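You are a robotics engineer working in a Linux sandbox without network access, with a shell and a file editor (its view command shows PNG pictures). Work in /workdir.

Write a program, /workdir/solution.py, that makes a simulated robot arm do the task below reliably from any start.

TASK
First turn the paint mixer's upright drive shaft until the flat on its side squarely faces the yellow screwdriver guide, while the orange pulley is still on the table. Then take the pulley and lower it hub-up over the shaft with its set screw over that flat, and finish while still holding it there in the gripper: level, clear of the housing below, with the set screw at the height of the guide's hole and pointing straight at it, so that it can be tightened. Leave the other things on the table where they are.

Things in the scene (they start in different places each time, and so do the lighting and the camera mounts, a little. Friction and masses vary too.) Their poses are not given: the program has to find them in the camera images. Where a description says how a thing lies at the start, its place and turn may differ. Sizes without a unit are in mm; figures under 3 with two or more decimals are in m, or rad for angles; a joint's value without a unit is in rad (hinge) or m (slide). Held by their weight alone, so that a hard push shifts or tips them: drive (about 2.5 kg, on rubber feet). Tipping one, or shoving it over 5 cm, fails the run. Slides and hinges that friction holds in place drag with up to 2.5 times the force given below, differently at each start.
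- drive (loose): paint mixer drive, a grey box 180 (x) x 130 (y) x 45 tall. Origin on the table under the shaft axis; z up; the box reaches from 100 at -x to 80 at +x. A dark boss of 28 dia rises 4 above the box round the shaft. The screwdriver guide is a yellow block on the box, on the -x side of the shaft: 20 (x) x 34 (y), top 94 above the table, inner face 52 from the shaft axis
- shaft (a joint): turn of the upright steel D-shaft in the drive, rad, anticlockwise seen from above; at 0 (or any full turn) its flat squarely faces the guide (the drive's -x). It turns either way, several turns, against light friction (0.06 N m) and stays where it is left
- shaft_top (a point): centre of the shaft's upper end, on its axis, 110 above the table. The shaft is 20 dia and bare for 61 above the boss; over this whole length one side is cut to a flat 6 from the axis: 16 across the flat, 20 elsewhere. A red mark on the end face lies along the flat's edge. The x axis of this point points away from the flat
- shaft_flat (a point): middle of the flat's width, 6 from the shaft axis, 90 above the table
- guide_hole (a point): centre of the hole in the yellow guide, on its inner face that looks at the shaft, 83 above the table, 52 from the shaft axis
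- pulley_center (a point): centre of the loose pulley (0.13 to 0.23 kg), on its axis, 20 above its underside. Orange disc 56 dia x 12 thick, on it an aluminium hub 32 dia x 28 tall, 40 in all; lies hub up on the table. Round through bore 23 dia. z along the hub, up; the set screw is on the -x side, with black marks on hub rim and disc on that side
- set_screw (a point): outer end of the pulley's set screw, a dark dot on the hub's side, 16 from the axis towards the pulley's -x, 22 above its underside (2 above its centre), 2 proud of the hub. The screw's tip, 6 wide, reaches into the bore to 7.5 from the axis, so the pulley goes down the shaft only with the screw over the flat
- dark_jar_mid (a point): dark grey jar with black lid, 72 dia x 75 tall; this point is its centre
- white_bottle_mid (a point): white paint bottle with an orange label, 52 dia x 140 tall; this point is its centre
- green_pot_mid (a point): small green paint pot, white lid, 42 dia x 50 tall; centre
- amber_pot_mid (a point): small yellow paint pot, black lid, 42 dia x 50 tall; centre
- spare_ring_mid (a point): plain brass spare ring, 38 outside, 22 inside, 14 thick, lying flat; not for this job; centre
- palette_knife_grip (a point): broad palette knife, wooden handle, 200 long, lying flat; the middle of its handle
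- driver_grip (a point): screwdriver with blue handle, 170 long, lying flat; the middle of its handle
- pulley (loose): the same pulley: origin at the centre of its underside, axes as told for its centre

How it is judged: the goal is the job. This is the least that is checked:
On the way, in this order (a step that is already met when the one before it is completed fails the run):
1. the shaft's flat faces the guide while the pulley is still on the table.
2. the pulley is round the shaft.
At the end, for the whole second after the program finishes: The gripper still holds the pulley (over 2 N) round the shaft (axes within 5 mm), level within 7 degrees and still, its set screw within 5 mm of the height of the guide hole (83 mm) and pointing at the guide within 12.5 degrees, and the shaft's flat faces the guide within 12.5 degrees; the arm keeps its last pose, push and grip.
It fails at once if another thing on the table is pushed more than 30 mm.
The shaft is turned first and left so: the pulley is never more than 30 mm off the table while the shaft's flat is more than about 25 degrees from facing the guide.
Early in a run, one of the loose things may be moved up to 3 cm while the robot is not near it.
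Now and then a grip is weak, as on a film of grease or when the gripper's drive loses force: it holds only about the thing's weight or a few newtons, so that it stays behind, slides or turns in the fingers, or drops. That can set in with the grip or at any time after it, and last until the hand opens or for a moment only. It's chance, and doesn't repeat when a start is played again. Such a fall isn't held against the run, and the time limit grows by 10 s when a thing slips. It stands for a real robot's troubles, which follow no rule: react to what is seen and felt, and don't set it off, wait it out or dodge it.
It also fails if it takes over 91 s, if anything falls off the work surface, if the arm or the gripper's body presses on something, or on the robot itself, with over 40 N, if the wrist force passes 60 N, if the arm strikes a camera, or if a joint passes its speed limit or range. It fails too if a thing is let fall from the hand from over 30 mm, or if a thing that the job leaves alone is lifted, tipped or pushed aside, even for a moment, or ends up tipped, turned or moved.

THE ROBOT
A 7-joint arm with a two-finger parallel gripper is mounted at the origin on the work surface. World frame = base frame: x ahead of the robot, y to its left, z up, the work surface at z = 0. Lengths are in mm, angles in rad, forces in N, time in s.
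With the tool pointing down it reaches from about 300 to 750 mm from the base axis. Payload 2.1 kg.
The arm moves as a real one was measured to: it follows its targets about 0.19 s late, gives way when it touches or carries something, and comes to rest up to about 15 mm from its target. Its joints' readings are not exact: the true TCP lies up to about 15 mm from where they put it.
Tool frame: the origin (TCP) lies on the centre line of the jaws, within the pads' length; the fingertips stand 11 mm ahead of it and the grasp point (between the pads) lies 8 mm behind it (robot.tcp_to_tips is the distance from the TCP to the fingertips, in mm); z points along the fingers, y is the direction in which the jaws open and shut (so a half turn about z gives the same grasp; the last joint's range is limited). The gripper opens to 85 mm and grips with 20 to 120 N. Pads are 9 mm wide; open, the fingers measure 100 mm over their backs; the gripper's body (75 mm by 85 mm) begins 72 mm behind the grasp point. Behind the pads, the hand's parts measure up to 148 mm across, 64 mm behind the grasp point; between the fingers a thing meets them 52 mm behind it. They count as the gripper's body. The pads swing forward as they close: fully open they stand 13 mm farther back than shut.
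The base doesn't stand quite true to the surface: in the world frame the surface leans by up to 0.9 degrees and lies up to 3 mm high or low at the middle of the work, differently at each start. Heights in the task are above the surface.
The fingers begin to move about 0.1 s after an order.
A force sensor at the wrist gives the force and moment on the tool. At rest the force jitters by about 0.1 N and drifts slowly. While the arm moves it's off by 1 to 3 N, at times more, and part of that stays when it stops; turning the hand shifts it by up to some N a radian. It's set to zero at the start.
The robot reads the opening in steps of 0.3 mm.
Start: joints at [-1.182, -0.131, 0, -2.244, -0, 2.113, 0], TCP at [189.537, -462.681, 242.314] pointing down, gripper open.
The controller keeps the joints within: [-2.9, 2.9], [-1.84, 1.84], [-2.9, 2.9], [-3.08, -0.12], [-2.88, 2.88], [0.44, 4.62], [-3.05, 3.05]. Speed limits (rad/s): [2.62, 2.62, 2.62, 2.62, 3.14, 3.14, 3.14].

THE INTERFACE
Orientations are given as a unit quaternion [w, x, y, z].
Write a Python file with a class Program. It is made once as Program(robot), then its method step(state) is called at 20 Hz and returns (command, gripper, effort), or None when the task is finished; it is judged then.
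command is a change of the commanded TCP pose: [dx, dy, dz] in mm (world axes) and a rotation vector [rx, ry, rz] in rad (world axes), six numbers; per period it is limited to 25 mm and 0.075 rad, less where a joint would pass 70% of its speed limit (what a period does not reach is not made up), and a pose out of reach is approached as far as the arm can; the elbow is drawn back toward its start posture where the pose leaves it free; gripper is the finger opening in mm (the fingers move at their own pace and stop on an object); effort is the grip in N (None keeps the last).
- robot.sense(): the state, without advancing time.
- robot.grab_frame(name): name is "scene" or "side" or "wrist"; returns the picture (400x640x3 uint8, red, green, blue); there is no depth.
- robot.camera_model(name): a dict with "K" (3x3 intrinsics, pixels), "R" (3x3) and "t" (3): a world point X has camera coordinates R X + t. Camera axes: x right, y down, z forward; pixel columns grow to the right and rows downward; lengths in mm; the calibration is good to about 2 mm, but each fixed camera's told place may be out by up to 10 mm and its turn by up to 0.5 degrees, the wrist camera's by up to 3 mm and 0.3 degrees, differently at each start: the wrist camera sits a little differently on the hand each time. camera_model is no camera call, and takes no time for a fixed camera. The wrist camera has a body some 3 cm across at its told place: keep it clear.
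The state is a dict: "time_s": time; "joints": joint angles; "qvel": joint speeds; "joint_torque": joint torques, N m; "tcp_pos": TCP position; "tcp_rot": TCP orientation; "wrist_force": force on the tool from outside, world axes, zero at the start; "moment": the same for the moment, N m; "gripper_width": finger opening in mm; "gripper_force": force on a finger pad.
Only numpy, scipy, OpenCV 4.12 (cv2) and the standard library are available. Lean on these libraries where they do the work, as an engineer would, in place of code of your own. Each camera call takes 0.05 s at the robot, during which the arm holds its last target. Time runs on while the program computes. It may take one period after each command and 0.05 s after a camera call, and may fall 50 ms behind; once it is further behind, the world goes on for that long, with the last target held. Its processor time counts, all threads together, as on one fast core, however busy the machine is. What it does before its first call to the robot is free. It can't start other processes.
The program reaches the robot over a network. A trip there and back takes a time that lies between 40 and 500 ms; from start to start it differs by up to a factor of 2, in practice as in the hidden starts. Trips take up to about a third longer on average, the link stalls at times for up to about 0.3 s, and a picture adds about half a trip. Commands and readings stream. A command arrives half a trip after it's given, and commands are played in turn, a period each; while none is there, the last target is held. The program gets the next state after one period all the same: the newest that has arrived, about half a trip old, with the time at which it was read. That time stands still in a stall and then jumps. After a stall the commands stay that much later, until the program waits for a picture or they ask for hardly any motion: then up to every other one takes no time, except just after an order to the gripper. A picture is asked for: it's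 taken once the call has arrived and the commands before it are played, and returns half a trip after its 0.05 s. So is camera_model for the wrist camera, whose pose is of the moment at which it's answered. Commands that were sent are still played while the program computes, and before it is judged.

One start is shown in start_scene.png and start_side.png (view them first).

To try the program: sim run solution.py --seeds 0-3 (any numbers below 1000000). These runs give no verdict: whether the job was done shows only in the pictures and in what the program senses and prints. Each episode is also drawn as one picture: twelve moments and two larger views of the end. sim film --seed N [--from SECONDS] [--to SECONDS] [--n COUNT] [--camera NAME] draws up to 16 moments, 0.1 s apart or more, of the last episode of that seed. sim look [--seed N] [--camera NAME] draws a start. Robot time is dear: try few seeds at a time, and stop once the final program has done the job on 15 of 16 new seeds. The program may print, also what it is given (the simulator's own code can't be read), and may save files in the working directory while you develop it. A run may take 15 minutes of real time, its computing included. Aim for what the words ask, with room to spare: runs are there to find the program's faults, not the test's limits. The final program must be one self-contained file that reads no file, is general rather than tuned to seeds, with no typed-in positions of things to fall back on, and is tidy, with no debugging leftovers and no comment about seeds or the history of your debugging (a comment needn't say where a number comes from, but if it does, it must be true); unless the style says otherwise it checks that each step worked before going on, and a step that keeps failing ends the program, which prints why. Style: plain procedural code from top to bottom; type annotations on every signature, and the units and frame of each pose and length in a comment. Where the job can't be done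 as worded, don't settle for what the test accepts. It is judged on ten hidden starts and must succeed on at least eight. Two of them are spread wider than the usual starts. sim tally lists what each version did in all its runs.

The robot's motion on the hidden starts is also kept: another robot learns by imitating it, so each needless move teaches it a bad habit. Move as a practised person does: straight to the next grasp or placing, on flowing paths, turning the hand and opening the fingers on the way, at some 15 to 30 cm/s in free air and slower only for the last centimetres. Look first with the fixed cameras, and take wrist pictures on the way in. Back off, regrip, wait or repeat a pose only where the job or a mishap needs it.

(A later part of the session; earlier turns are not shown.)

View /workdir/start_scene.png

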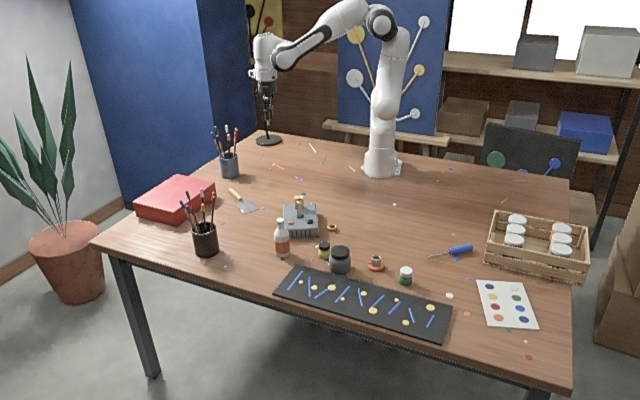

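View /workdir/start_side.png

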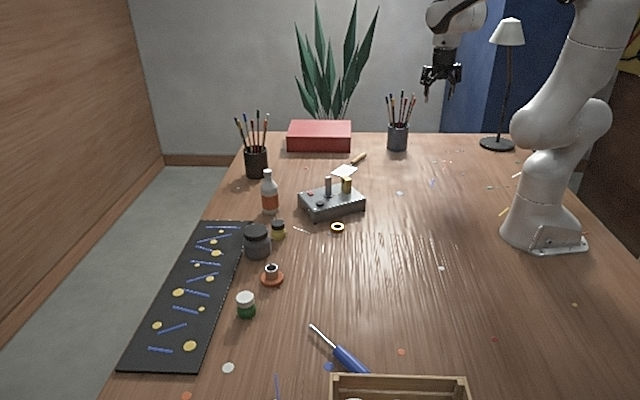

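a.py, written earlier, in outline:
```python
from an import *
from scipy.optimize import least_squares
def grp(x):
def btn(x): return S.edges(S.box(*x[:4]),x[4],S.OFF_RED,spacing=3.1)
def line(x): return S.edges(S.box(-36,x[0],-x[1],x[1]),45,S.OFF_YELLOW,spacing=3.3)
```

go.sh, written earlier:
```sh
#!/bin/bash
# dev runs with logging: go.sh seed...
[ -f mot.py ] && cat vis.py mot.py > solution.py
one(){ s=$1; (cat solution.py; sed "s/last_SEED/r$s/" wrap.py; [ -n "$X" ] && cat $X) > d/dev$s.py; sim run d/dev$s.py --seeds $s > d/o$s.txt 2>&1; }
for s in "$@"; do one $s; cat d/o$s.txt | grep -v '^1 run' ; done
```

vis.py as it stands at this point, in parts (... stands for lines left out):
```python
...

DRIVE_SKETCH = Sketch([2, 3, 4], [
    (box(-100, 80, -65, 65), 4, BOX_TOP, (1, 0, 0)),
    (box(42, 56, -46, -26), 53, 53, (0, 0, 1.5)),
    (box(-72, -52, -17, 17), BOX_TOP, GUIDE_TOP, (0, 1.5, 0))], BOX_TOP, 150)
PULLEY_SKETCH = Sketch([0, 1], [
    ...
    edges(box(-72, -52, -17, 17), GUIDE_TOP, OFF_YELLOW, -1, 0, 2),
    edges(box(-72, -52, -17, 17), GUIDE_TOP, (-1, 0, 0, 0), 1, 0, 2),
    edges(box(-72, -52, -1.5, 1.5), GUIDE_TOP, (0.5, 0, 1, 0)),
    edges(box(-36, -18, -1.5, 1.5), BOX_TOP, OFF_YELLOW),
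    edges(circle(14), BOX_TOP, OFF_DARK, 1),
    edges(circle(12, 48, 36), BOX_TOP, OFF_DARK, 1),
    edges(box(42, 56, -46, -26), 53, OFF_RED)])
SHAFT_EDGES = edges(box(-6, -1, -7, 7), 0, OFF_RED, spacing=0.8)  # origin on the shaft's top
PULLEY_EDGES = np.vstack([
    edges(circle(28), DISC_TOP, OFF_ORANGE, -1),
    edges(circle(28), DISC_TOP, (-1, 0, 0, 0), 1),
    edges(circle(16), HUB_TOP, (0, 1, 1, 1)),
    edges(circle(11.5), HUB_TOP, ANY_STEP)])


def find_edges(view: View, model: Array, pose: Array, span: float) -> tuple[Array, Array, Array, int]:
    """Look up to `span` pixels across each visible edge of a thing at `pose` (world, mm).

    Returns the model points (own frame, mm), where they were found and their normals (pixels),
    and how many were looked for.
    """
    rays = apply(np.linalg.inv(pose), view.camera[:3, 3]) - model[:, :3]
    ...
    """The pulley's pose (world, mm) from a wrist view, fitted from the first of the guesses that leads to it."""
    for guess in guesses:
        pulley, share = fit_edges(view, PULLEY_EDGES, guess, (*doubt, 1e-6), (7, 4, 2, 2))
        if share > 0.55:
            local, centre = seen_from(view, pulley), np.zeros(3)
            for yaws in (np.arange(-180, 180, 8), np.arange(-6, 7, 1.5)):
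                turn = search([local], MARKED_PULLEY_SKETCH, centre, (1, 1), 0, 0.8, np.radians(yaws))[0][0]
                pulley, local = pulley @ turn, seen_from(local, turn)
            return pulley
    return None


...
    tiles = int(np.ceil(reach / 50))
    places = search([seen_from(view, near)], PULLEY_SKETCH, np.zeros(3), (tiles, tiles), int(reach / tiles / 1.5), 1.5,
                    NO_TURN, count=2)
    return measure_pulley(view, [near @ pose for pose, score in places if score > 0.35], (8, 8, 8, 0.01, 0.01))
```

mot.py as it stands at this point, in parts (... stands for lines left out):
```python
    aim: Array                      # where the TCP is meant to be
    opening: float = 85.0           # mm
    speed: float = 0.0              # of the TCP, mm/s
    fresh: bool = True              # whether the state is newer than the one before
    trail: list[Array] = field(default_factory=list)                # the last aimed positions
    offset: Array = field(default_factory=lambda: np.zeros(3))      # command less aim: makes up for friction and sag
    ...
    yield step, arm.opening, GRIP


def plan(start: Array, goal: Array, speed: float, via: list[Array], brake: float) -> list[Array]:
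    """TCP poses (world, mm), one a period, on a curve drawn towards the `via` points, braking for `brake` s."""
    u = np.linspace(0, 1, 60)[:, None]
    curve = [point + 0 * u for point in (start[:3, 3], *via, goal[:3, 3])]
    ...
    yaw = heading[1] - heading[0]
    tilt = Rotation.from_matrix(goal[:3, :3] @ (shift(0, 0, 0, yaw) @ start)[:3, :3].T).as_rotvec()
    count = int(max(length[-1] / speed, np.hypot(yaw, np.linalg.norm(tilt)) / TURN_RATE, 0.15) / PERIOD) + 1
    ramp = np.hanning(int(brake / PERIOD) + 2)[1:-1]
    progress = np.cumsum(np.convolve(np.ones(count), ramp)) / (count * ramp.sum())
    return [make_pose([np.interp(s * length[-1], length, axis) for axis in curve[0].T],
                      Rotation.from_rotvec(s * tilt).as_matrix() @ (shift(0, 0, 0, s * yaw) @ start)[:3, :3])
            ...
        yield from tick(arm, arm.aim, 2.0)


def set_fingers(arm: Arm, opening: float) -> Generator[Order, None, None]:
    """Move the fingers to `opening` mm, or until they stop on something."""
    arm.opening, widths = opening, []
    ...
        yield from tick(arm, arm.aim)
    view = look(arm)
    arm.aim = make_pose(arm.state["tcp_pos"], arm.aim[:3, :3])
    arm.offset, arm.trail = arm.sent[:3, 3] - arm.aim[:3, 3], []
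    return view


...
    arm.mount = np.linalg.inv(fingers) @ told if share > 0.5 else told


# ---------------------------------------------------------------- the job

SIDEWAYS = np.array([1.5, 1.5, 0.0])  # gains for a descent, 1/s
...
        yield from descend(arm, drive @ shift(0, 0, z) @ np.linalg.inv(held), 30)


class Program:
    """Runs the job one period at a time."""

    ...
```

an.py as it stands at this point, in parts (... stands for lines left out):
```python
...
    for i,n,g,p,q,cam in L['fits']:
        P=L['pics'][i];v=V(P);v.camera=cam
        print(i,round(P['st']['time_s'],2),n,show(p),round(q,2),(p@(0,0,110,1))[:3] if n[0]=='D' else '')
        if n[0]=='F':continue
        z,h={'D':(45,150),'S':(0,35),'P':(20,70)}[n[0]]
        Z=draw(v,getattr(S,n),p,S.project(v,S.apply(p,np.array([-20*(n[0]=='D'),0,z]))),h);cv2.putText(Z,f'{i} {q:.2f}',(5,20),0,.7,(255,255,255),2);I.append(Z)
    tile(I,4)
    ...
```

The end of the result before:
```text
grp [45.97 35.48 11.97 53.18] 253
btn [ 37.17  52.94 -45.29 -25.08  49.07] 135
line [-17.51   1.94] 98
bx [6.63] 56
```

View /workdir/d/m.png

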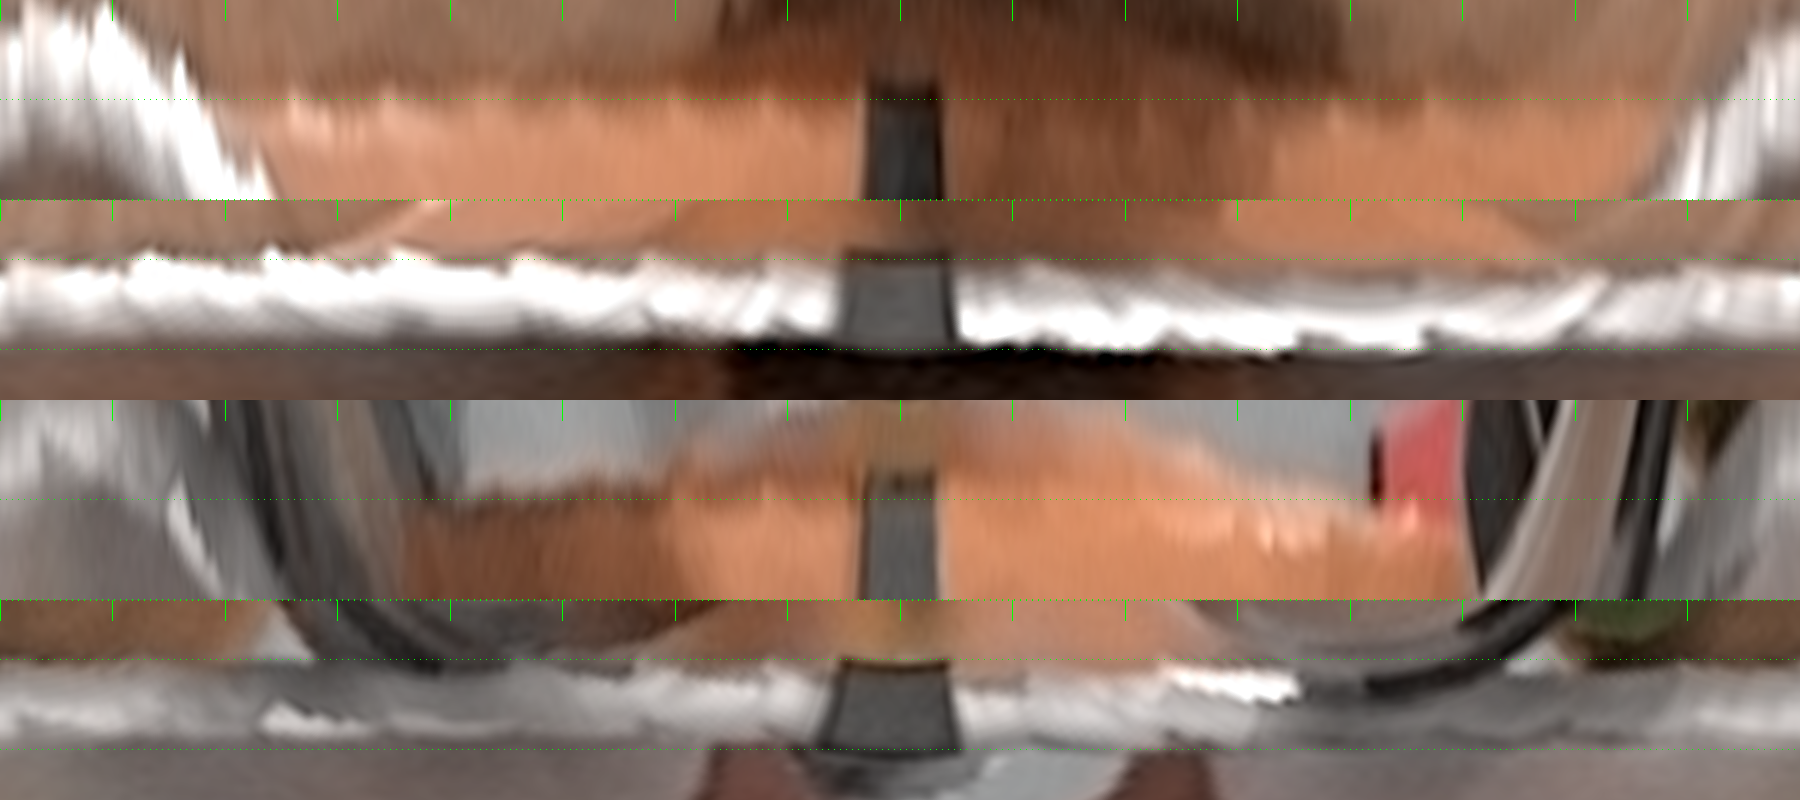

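```bash
cd /workdir; python3 - <<'E'
s=open('vis.py').read()
s=s.replace("(box(42, 56, -46, -26), 53, 53,","(box(37, 53, -45, -25), 50, 50,")
s=s.replace('''    edges(box(-36, -18, -1.5, 1.5), BOX_TOP, OFF_YELLOW),''','''    edges(box(-36, -17.5, -1.9, 1.9), BOX_TOP, OFF_YELLOW),''')
s=s.replace('''    edges(circle(12, 48, 36), BOX_TOP, OFF_DARK, 1),
    edges(box(42, 56, -46, -26), 53, OFF_RED)])''','''    edges(circle(12, 45, 35), BOX_TOP, OFF_DARK, 1),
    edges(circle(12, 45, 35), 55, OFF_DARK, -1),
    edges(box(37, 53, -45, -25), 50, OFF_RED)])''')
a=s.index("PULLEY_EDGES =");b=s.index("def find_edges")
s=s[:a]+'''PULLEY_EDGES = np.vstack([
    edges(circle(27.8), DISC_TOP, OFF_ORANGE, -1),
    edges(circle(27.8), DISC_TOP, (-1, 0, 0, 0), 1),
    edges(circle(15.7), HUB_TOP, (0, 1, 1, 1)),
    edges(circle(11.8), HUB_TOP, ANY_STEP)])
MARKED_PULLEY_EDGES = np.vstack([
    PULLEY_EDGES,
    edges(box(-28, -17, -3.5, 3.5), DISC_TOP + 0.4, (0.5, 1, 1, 0), spacing=1.2),
    edges(box(-16, -11.4, -3, 3), HUB_TOP + 0.4, OFF_DARK, spacing=1.2)])


'''+s[b:]
s=s.replace('''        if share > 0.55:
            local, centre = seen_from(view, pulley), np.zeros(3)
            for yaws in (np.arange(-180, 180, 8), np.arange(-6, 7, 1.5)):
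                turn = search([local], MARKED_PULLEY_SKETCH, centre, (1, 1), 0, 0.8, np.radians(yaws))[0][0]
                pulley, local = pulley @ turn, seen_from(local, turn)
            return pulley
''','''        if share < 0.35:
            continue
        pulley = pulley @ search([seen_from(view, pulley)], MARKED_PULLEY_SKETCH, np.zeros(3), (1, 1), 0, 0.8,
                                 np.radians(np.arange(-180, 180, 6)))[0][0]
        pulley, share = fit_edges(view, MARKED_PULLEY_EDGES, pulley, (*doubt, 0.1), (3, 2))
        if share > 0.5:
            return pulley
''')
s=s.replace("(8, 8, 8, 0.01, 0.01))","(8, 8, 12, 0.01, 0.01))")
open('vis.py','w').write(s)

s=open('mot.py').read()
a=s.index("def tick(");b=s.index("def plan(")
s=s[:a]+'''def tick(arm: Arm, aim: Array, correct: Array = NO_AXES) -> Generator[Order, None, None]:
    """One period towards `aim` (world, mm), working off the TCP's error along the world axes in `correct`."""
    arm.aim = aim
    arm.trail = (arm.trail or [aim[:3, 3]] * 12)[1:] + [aim[:3, 3]]
    expected = np.mean(arm.trail[:5], axis=0)  # the readings follow the commands about 0.4 s late
    error = correct * np.clip(expected - arm.state["tcp_pos"], -4, 4)
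    if arm.fresh:
        arm.offset = np.clip(arm.offset + 2.1 * PERIOD * error, -15, 15)
    command = make_pose(aim[:3, 3] + arm.offset + 0.3 * error, aim[:3, :3])
    turn = Rotation.from_matrix(command[:3, :3] @ arm.sent[:3, :3].T).as_rotvec()
    step, arm.sent = np.r_[command[:3, 3] - arm.sent[:3, 3], turn], command
    yield step, arm.opening, GRIP


def holding(arm: Arm) -> bool:
    """Whether the fingers are shut on something as wide as the pulley's hub, less what the pads give."""
    return 26 < arm.state["gripper_width"] < 35


'''+s[b:]
s=s.replace("\nOrder =","NO_AXES, SIDEWAYS, UPRIGHT = np.zeros(3), np.array([1.0, 1, 0]), np.array([0, 0, 1.0])\n\nOrder =")
a=s.index("def move(");b=s.index("def set_fingers(")
s=s[:a]+'''def move(arm: Arm, goal: Array, via: tuple[Array, ...] = (), speed: float = FAST, ramp: float = 0.7,
         correct: Array = NO_AXES, loaded: bool = False) -> Generator[Order, None, bool]:
    """Move the TCP to `goal` (world, mm). A loaded hand stops, and returns False, if the pulley is lost."""
    for pose in plan(arm.aim, goal, speed, list(via), ramp):
        if loaded and not holding(arm):
            return False
        if not correct.any():
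            arm.offset = 0.93 * arm.offset  # the friction that it made up for changes on the way
        yield from tick(arm, pose, correct)
    return True


def over(pose: Array, height: float) -> Array:
    """The point (world, mm) at `height` on the vertical through a pose."""
    return np.array([pose[0, 3], pose[1, 3], height])


def lower(arm: Arm, goal: Array, speed: float, limit: float, slow: tuple[float, float] = (0.0, 0.0)
          ) -> Generator[Order, None, bool]:
    """Line up with `goal` (TCP, world, mm) and come down to it at `speed` mm/s.

    Goes at half the speed between the two `slow` heights (world, mm). Stops, and returns False,
    if something pushes up by `limit` N more than in free air.
    """
    path = plan(arm.aim, make_pose(over(goal, arm.aim[2, 3]), goal[:3, :3]), 50, [], 0.2)
    height, rate, arrived, pushes = arm.aim[2, 3], 0.0, 0, [0.0]
    while path or arrived < 6:
        pose = path.pop(0) if path else goal
        wanted = min(speed / 2 if slow[0] < height < slow[1] else speed, 6 * (height - goal[2, 3]) + 5)
        rate = min(wanted, rate + 15) if len(path) < 10 else 0.0
        height = max(height - rate * PERIOD, goal[2, 3])
        arrived += height == goal[2, 3]
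        yield from tick(arm, make_pose(over(pose, height), pose[:3, :3]), SIDEWAYS)
        pushes.append(arm.state["wrist_force"][2] - arm.free_force)
        if min(pushes[-2:]) > limit:
            return False
    return True


'''+s[b:]
s=s.replace("brake: float) -> list[Array]:","ramp: float) -> list[Array]:").replace("braking for `brake` s","easing in and out for `ramp` s").replace("ramp = np.hanning(int(brake / PERIOD) + 2)[1:-1]","easing = np.hanning(int(ramp / PERIOD) + 2)[1:-1]").replace("np.ones(count), ramp)) / (count * ramp.sum())","np.ones(count), easing)) / (count * easing.sum())")
s=s.replace("    fresh: bool","    free_force: float = 0.0         # the wrist's vertical force while nothing is touched, N\n    fresh: bool")
s=s.replace('''    arm.offset, arm.trail = arm.sent[:3, 3] - arm.aim[:3, 3], []
''','''    arm.offset, arm.trail = arm.sent[:3, 3] - arm.aim[:3, 3], []
''')
s=s[:s.index("# ---------------------------------------------------------------- the job")]+'''# ---------------------------------------------------------------- turning the shaft

TRIES = 4
SHAFT_OPENING, HUB_OPENING = 42.0, 58.0  # of the fingers, mm


def start_descent(arm: Arm) -> None:
    """Prepare to come down from a look: the wrist joints are still giving up some of their error."""
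    arm.offset = arm.offset * (0.75, 0.75, 1)
    arm.free_force = arm.state["wrist_force"][2]


def shaft_grasp(drive: Array, turn: float, side: float, height: float) -> Array:
    """TCP pose (world, mm) with the jaws across the flat of the shaft at `turn` rad; `side` is +-1."""
    return hand_at(drive @ shift(0, 0, 0, turn), 2, 0, height, side * np.pi / 2)


def look_at_shaft(arm: Arm, drive: Array, rough: bool) -> Generator[Order, None, tuple[Array, float]]:
    """The drive's pose (world, mm) and the shaft's turn (rad), from here or else from a clearer place."""
    for attempt in range(TRIES):
        if attempt:
            clearer = hand_at(drive, 25, 0, SHAFT_TOP + 40 + 30 * attempt, 0.4 * (attempt - 2))
            yield from move(arm, clearer, (arm.aim[:3, 3] + (0, 0, 50),))
        view = look(arm) if rough and not attempt else (yield from look_closely(arm))
        found = measure_drive(view, drive, rough or attempt > 0)
        turn = None if found is None else measure_flat(view, found)
        if turn is not None:
            return found, turn
        drive = drive if found is None else found
    raise Failure("the wrist camera doesn't show the drive and the mark on its shaft")


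def turn_shaft(arm: Arm, drive: Array) -> Generator[Order, None, Array]:
    """Turn the shaft's flat to the guide. Takes the drive's rough pose, returns its measured one (world, mm)."""
    above, on = SHAFT_TOP + 33, SHAFT_TOP - 10  # TCP heights over the table, mm
    short = np.clip(0.25 * apply(np.linalg.inv(drive), arm.aim[:3, 3])[1], -50, 50)
    yield from move(arm, hand_at(drive, 15, short, SHAFT_TOP + 115), ramp=0.6)
    drive, turn = yield from look_at_shaft(arm, drive, True)
    side = -1.0 if hand_yaw(drive) + turn / 2 > 0 else 1.0  # keeps the last joint near the middle of its range
    arm.opening = SHAFT_OPENING
    for _ in range(TRIES):
        if arm.aim[2, 3] > drive[2, 3] + above + 15:
            goal = shaft_grasp(drive, turn, side, above)
            yield from move(arm, goal, (over(goal, goal[2, 3] + 45),))
            drive, turn = yield from look_at_shaft(arm, drive, False)
        start_descent(arm)
        if (yield from lower(arm, shaft_grasp(drive, turn, side, on), 60, 6.0)):
            yield from set_fingers(arm, 0.0)
            if 11 < arm.state["gripper_width"] < 21:
                # The last joint stops about 0.03 rad short under this load.
                yield from move(arm, shaft_grasp(drive, -0.03 * np.sign(turn), side, on), ramp=0.35,
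                                correct=0.5 * SIDEWAYS)
                for _ in range(4):
                    yield from tick(arm, arm.aim)
            yield from set_fingers(arm, SHAFT_OPENING)
        else:
            yield from move(arm, shaft_grasp(drive, turn, side, above))
        drive, turn = yield from look_at_shaft(arm, drive, False)
        if abs(turn) < np.radians(6):
            return drive
        print(f"The flat is still {np.degrees(turn):.0f} degrees off: gripping the shaft again.")
        side = -1.0 if abs(hand_yaw(drive) + turn + np.pi / 2) > YAW_RANGE else side
        side = 1.0 if abs(hand_yaw(drive) + turn - np.pi / 2) > YAW_RANGE else side
    raise Failure("the shaft doesn't turn to face the guide")


# ---------------------------------------------------------------- fetching the pulley

TRAVEL_HEIGHT = 190.0  # of the TCP, clear of the bottle and the shaft, world, mm


def seek_pulley(arm: Arm, places: list[Array], drive: Array, reach: float) -> Generator[Order, None, Array]:
    """Look for the pulley within `reach` mm of each place in turn. All poses are in the world frame, mm."""
    for place in places:
        upright = shift(*place[:3, 3], yaw_of(arm.aim))
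        x, y, _ = apply(np.linalg.inv(upright), arm.aim[:3, 3])
        goal = hand_at(upright, np.clip(x, -5, 50), np.clip(y, -60, 60), TRAVEL_HEIGHT)
        yield from move(arm, goal, (over(arm.aim, max(arm.aim[2, 3], TRAVEL_HEIGHT + 15)),) * 2, ramp=0.6)
        arm.opening = HUB_OPENING
        view = look(arm)
        pulley = find_pulley(view, place, reach)
        if pulley is None and np.linalg.norm(place[:2, 3] - drive[:2, 3]) < reach + 120:
            pulley = find_pulley(view, drive @ shift(0, 0, BOX_TOP), 100)
        if pulley is not None:
            return pulley
    raise Failure("the pulley isn't to be seen standing hub up")


def hub_grasp(pulley: Array, height: float, bottle: Array) -> Array:
    """TCP pose `height` mm above the pulley's underside, with the jaws clear of the set screw and the camera
    on its side, turned aside if a knuckle would come near the bottle. Poses are in the world frame, mm."""
    for aside in (0, 0.3, -0.3, 0.6, -0.6):
        grasp = hand_at(pulley, 0, 0, height, aside)
        x, y, _ = np.abs(apply(np.linalg.inv(grasp), over(bottle, grasp[2, 3])))
        if np.hypot(max(x - 15, 0), max(y - 72, 0)) > 42:
            return grasp
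    return hand_at(pulley, 0, 0, height)


def pick_pulley(arm: Arm, pulley: Array, bottle: Array) -> Generator[Order, None, Array | None]:
    """Grip the hub of the pulley seen at this pose (world, mm).

    Returns the pulley's pose in the tool frame (mm), or None if it isn't held.
    """
    goal = hub_grasp(pulley, HUB_TOP + 30, bottle)
    if arm.aim[2, 3] > goal[2, 3] + 15:
        yield from move(arm, goal, (over(goal, arm.aim[2, 3]),))
        view = yield from look_closely(arm)
        pulley = find_pulley(view, pulley, 35)
        if pulley is None:
            return None
    start_descent(arm)
    aside = wrap(yaw_of(goal) - yaw_of(pulley))
    grasp = hand_at(pulley, 0, 0, DISC_TOP + 14, aside if abs(aside) > 0.2 else 0.0)
    if not (yield from lower(arm, grasp, 60, 6.0)):
        return None
    yield from set_fingers(arm, 0.0)
    held = np.linalg.inv(tcp_pose(arm.state)) @ pulley
    held[1, 3] = 0  # the jaws have centred it
    return held if holding(arm) else None


# ---------------------------------------------------------------- putting it on the shaft

SEAT = GUIDE_HOLE - SET_SCREW  # final height of the pulley's underside above the table, mm
BOSS_TOP = BOX_TOP + 4


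def look_at_load(arm: Arm, drive: Array, held: Array) -> Generator[Order, None, tuple[View, Array, Array] | None]:
    """One picture's measure of both the drive (world, mm) and the held pulley (tool frame, mm), or None."""
    for _ in range(2):
        view = yield from look_closely(arm)
        tcp = view.camera @ np.linalg.inv(arm.mount)
        guesses = [tcp @ held @ shift(0, 0, -slid) for slid in (0, 6, 12, 18)]
        pulley = measure_pulley(view, guesses, (3, 3, 4, 0.015, 0.03)) if holding(arm) else None
        found = None if pulley is None else measure_drive(without_pulley(view, pulley), drive, False)
        if found is not None:
            return view, found, np.linalg.inv(tcp) @ pulley
    return None


def hand_for(drive: Array, held: Array, height: float) -> Array:
    """TCP pose (world, mm) that puts the held pulley on the shaft's axis with its underside at `height`."""
    return drive @ shift(0, 0, height) @ np.linalg.inv(held)


def slide_in(arm: Arm, drive: Array, held: Array, attempt: int) -> Generator[Order, None, None]:
    """Slide the pulley, pressed lightly on the shaft's end, across the shaft's axis until it drops."""
    rest = arm.state["tcp_pos"].copy()
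    centre = hand_for(drive, held, SHAFT_TOP)
    miss = centre[:3, 3] - rest
    heading = np.arctan2(miss[1], miss[0]) + (0, 0, 2.1, -2.1)[attempt % 4]
    goal = make_pose(over(centre, rest[2]) + 2.0 * np.array([np.cos(heading), np.sin(heading), 0]), centre[:3, :3])
    for pose in plan(arm.aim, goal, 15, [], 0.1) + [goal] * 30:
        excess = arm.state["wrist_force"][2] - arm.free_force - 3.0
        arm.offset[2] += np.clip(0.1 * excess, -0.4, 0.5) * arm.fresh
        yield from tick(arm, pose, SIDEWAYS)
        if arm.state["tcp_pos"][2] < rest[2] - 2.5:
            break
    arm.aim, arm.trail = make_pose(arm.state["tcp_pos"], arm.aim[:3, :3]), []
    arm.offset = arm.sent[:3, 3] - arm.aim[:3, 3]


def mount_pulley(arm: Arm, drive: Array, held: Array) -> Generator[Order, None, bool]:
    """Take the held pulley (tool frame, mm) down the shaft of the drive (world, mm) and bring it to its seat.

    Returns True once a picture shows it there, or False if it has to be gripped again.
    """
    place = np.linalg.inv(drive) @ arm.aim @ held
    if np.linalg.norm(place[:2, 3]) > 8:
        goal = hand_for(drive, held, SHAFT_TOP + 28)
        top = goal[2, 3] + 50
        if not (yield from move(arm, goal, (over(arm.aim, top),) * 2 + (over(goal, top),) * 2, loaded=True)):
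            return False
    else:
        yield from move(arm, hand_for(drive, held, SEAT), speed=40, ramp=0.3)
    blocked, stops = False, 0
    for _ in range(12):
        seen = yield from look_at_load(arm, drive, held)
        if seen is None:
            return False
        view, drive, now_held = seen
        slipped, held = now_held[2, 3] - held[2, 3] > 5, now_held
        place = np.linalg.inv(drive) @ tcp_pose(arm.state) @ held
        print("DBG", round(arm.state["time_s"], 1), held[:3, 3].round(1), place[:3, 3].round(1), Rotation.from_matrix(place[:3, :3]).as_euler("xyz", degrees=True).round(1), blocked, round(arm.state["gripper_force"]))
        if place[2, 3] > SEAT + 8:
            if blocked:
                yield from slide_in(arm, drive, held, stops)
                stops += 1
            else:
                start_descent(arm)
            rim = hand_for(drive, held, SHAFT_TOP)[2, 3]
            blocked = not (yield from lower(arm, hand_for(drive, held, SEAT), 44, 3.0, (rim - 10, rim + 12)))
        elif slipped or arm.state["gripper_force"] < GRIP / 4:
            return False
        elif (abs(place[2, 3] - SEAT) > 2.2 or abs(yaw_of(place)) > np.radians(4)
              or place[2, 2] < np.cos(np.radians(3.5))):
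            goal = hand_for(drive, held, SEAT)
            yield from move(arm, goal, speed=30, ramp=0.2)
            for _ in range(30):
                yield from tick(arm, goal, 1.3 * UPRIGHT)
                if abs(arm.state["tcp_pos"][2] - goal[2, 3]) < 1.0:
                    break
        else:
            turn = measure_flat(view, drive)
            if turn is not None and abs(turn) > np.radians(11):
                raise Failure(f"the pulley has turned the shaft by {np.degrees(turn):.0f} degrees")
            print(f"Holding the pulley on the shaft: set screw {place[2, 3] + SET_SCREW:.1f} mm high, "
                  f"{np.degrees(yaw_of(place)):.1f} degrees from the guide.")
            return True
    raise Failure("the pulley doesn't go down the shaft to its seat")


def recover_pulley(arm: Arm, drive: Array, pulley: Array) -> Generator[Order, None, Array]:
    """Let go and find the pulley again (world, mm); `pulley` is where it was last known to stand."""
    print("The pulley isn't held properly: fetching it again.")
    lost_at = tcp_pose(arm.state)
    if np.linalg.norm(lost_at[:2, 3] - drive[:2, 3]) < 15:
        yield from set_fingers(arm, HUB_OPENING)
        view = yield from look_closely(arm)
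        on_shaft = measure_pulley(view, [drive @ shift(0, 0, z) for z in (BOSS_TOP, 91, SHAFT_TOP)], (3, 3, 5, 0.02, 0.02))
        if on_shaft is not None:
            return on_shaft
    arm.opening = HUB_OPENING
    return (yield from seek_pulley(arm, [shift(*lost_at[:2, 3], pulley[2, 3]), pulley], drive, 150))


def run(arm: Arm) -> Generator[Order, None, None]:
    """The whole job."""
    drive, places, bottle = survey(arm.robot)
    calibrate_wrist_camera(arm)
    drive = yield from turn_shaft(arm, drive)
    pulley = yield from seek_pulley(arm, places, drive, 100)
    bottle[:2, 3] += np.clip(pulley[:2, 3] - places[0][:2, 3], -25, 25)  # the readings' error is alike for both
    for _ in range(TRIES):
        held = yield from pick_pulley(arm, pulley, bottle)
        if held is not None and (yield from mount_pulley(arm, drive, held)):
            return
        pulley = yield from recover_pulley(arm, drive, pulley)
    raise Failure("the pulley doesn't stay in the fingers")


'''+s[s.index("class Program:"):]
open('mot.py','w').write(s)
s=open('an.py').read()
s=s.replace("if n[0]=='F':continue","if n[0]=='F' or (n[0]=='P' and q>.35):continue").replace("'P':(20,70)","'P':(20,70),'M':(20,75)")
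open('an.py','w').write(s)
E
./go.sh 0 1; python3 an.py 1
```

View /workdir/d/m.png

View /workdir/d/m2.png

```text
seed 0: ran (46.43 s, 2.03 s of it while the program computed)
  peaks (forces smoothed over 0.04 s; joint_speed as a share of its limit): {'wrist_N': 11.76, 'joint_speed': 0.42}
  printed:
    DBG 20.0 [ 1.5  0.3 28.7] [ -9.4  -5.7 132.8] [-1.4 -0.  -1.3] False 44
    DBG 21.7 [ 1.3  0.4 28.4] [  2.3  -2.3 109.4] [-1.6  0.6 -0.5] True 42
    DBG 23.1 [-5.2  1.1 18. ] [ 1.7 -1.1 96.9] [-1.4 -0.2 -1. ] True 77
    DBG 25.5 [-3.9  0.6 21.6] [ 2.5 -0.4 94.1] [-0.6 -1.3 -0.8] True 76
    DBG 27.9 [-3.9  0.5 21.4] [ 2.5 -0.4 94.4] [-0.9 -1.8 -0.4] True 76
    DBG 30.1 [-4.   0.5 21.4] [ 2.3 -0.3 94.4] [-1.1 -1.5 -0.2] True 76
    DBG 32.4 [-4.   0.5 21.4] [ 2.2 -0.3 94.5] [-1.2 -1.7 -0.2] True 76
    DBG 34.7 [-3.9  0.4 21.4] [ 2.3 -0.3 94.4] [-1.  -1.7 -0.2] True 76
    DBG 36.7 [-3.9  0.4 21.4] [ 2.3 -0.2 94.4] [-0.9 -1.7 -0.2] True 76
    DBG 38.7 [-4.   0.4 21.5] [ 2.2 -0.2 94.3] [-0.8 -1.4 -0.2] True 76
    DBG 40.9 [-3.9  0.3 21.7] [ 2.4 -0.2 94.2] [-0.5 -1.4 -0.3] True 76
    DBG 43.1 [-3.9  0.2 21.6] [ 2.3 -0.  94.3] [-0.5 -1.5 -0.1] True 76
    Stopped: the pulley doesn't go down the shaft to its seat.
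seed 0 drawn, picture: /workdir/pics/film_17_0.png
seed 1: ran (34.23 s, 1.72 s of it while the program computed)
  peaks (forces smoothed over 0.04 s; joint_speed as a share of its limit): {'wrist_N': 10.61, 'joint_speed': 0.47}
  printed:
    DBG 21.5 [-4.5  1.6 24.5] [-11.6   0.2 137.7] [ 0.8  4.7 -1.3] False 72
    DBG 23.1 [-5.5  2.6 23. ] [ -2.1  -3.3 114. ] [  -0.7   -2.  -102.6] True 72
    DBG 25.3 [-5.5  2.9 21.5] [ 5.5 -3.7 95.4] [ 1.7 -0.9 -6.8] True 73
    The pulley isn't held properly: fetching it again.
    Stopped: the pulley isn't to be seen standing hub up.
seed 1 drawn, picture: /workdir/pics/film_18_1.png
2 0.0 FINGER_EDGES [-0.15  1.58 -3.62 -0.01 -0.02 -0.01] 0.69 
3 4.34 DRIVE_EDGES [585.52 264.11  -0.55  -1.02  -0.11  26.41] 0.94 [584.46 265.76 109.43]
3 4.34 SHAFT_EDGES [  0.13   0.13 110.     0.     0.    47.32] 0.87 
4 6.0 DRIVE_EDGES [585.52 264.11  -0.55  -1.02  -0.11  26.41] 0.0 [584.46 265.76 109.43]
4 6.0 DRIVE_EDGES [595.32 256.44   0.09  -1.23   0.04  26.09] 0.19 [594.35 258.6  110.07]
5 7.46 DRIVE_EDGES [576.48 246.23   1.41  -0.65  -0.56  26.24] 0.96 [574.96 246.87 111.39]
5 7.46 SHAFT_EDGES [  0.74  -0.1  109.75   0.    -0.    49.02] 0.98 
6 11.96 DRIVE_EDGES [573.32 247.24   2.15  -0.59  -0.52  26.75] 0.79 [571.91 247.8  112.14]
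6 11.96 SHAFT_EDGES [  0.58  -0.74 109.5    0.     0.    -2.23] 0.98 
7 14.25 PULLEY_EDGES [ 634.52 -190.35   -2.38   -0.35    0.13   -0.  ] 0.82 
7 14.25 MARKED_PULLEY_EDGES [ 634.61 -190.76   -3.05   -0.57    0.12   -1.25] 0.81 
8 16.27 PULLEY_EDGES [ 632.87 -182.12   -1.36   -1.36    0.35   -1.26] 0.68 
8 16.27 MARKED_PULLEY_EDGES [ 632.97 -182.23   -1.53   -1.64    0.43   -2.54] 0.7 
9 21.47 PULLEY_EDGES [563.58 244.16 138.42  -0.48   3.26  26.23] 0.49 
9 21.47 MARKED_PULLEY_EDGES [563.03 243.89 138.47  -0.31   4.42  24.91] 0.58 
9 21.47 DRIVE_EDGES [575.31 246.95   0.79  -1.12  -0.29  26.3 ] 0.98 [573.86 248.63 110.76]
10 23.14 PULLEY_EDGES [572.98 246.14 114.52  -2.02   0.73  25.69] 0.55 
10 23.14 MARKED_PULLEY_EDGES [572.87 245.54 115.05  -0.26  -2.94 -76.3 ] 0.54 
10 23.14 DRIVE_EDGES [574.7  247.84   0.96  -1.03  -0.24  26.34] 0.97 [573.41 249.42 110.94]
11 25.31 PULLEY_EDGES [577.48 247.81  97.1   -0.3   -1.72  24.91] 0.54 
11 25.31 MARKED_PULLEY_EDGES [577.52 248.06  97.28   0.51  -1.97  19.36] 0.56 
11 25.31 DRIVE_EDGES [573.28 247.75   1.67  -1.27  -0.96  26.19] 0.75 [570.55 249.13 111.63]
12 28.35 PULLEY_EDGES [575.92 248.4   96.98  -2.74  -1.78  25.64] 0.48 
12 28.35 MARKED_PULLEY_EDGES [575.91 248.44  97.06  -2.81  -1.46  31.59] 0.48 
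12 28.35 PULLEY_EDGES [575.77 248.5   95.35  -3.39  -2.1   25.66] 0.38 
12 28.35 MARKED_PULLEY_EDGES [575.97 248.39  96.88  -2.76  -2.14  19.53] 0.44 
12 28.35 PULLEY_EDGES [571.37 249.39  82.78  -2.26   0.22  25.55] 0.29 
12 28.35 PULLEY_EDGES [576.9  247.93  73.4   -3.12  -2.36  25.67] 0.3 
13 28.73 PULLEY_EDGES [576.02 248.41  97.08  -2.77  -1.85  25.68] 0.49 
13 28.73 MARKED_PULLEY_EDGES [575.99 248.44  97.    -2.6   -2.16  19.65] 0.42 
13 28.73 PULLEY_EDGES [575.98 248.46  95.35  -3.63  -2.34  25.71] 0.45 
13 28.73 MARKED_PULLEY_EDGES [576.16 248.37  96.91  -2.89  -2.35  19.55] 0.45 
13 28.73 PULLEY_EDGES [571.31 249.38  82.57  -2.31   0.49  25.57] 0.32 
13 28.73 PULLEY_EDGES [577.57 247.52  75.78  -2.81  -1.33  25.65] 0.25 
14 29.63 PULLEY_EDGES [571.62 247.82  52.84  -1.36  -1.03  26.76] 0.19 
14 29.63 PULLEY_EDGES [572.18 249.67  93.28   0.1   -1.21  26.76] 0.29 
14 29.63 PULLEY_EDGES [572.48 248.18 112.17  -0.81  -0.37  26.75] 0.14 
15 30.65 PULLEY_EDGES [551.72 260.58  30.08  -0.05   0.15  -0.  ] 0.32 
15 30.65 PULLEY_EDGES [569.21 249.9   78.93  -0.68  -0.91  26.76] 0.48 
15 30.65 MARKED_PULLEY_EDGES [569.41 249.9   79.14   1.27  -0.7  -61.18] 0.45
```

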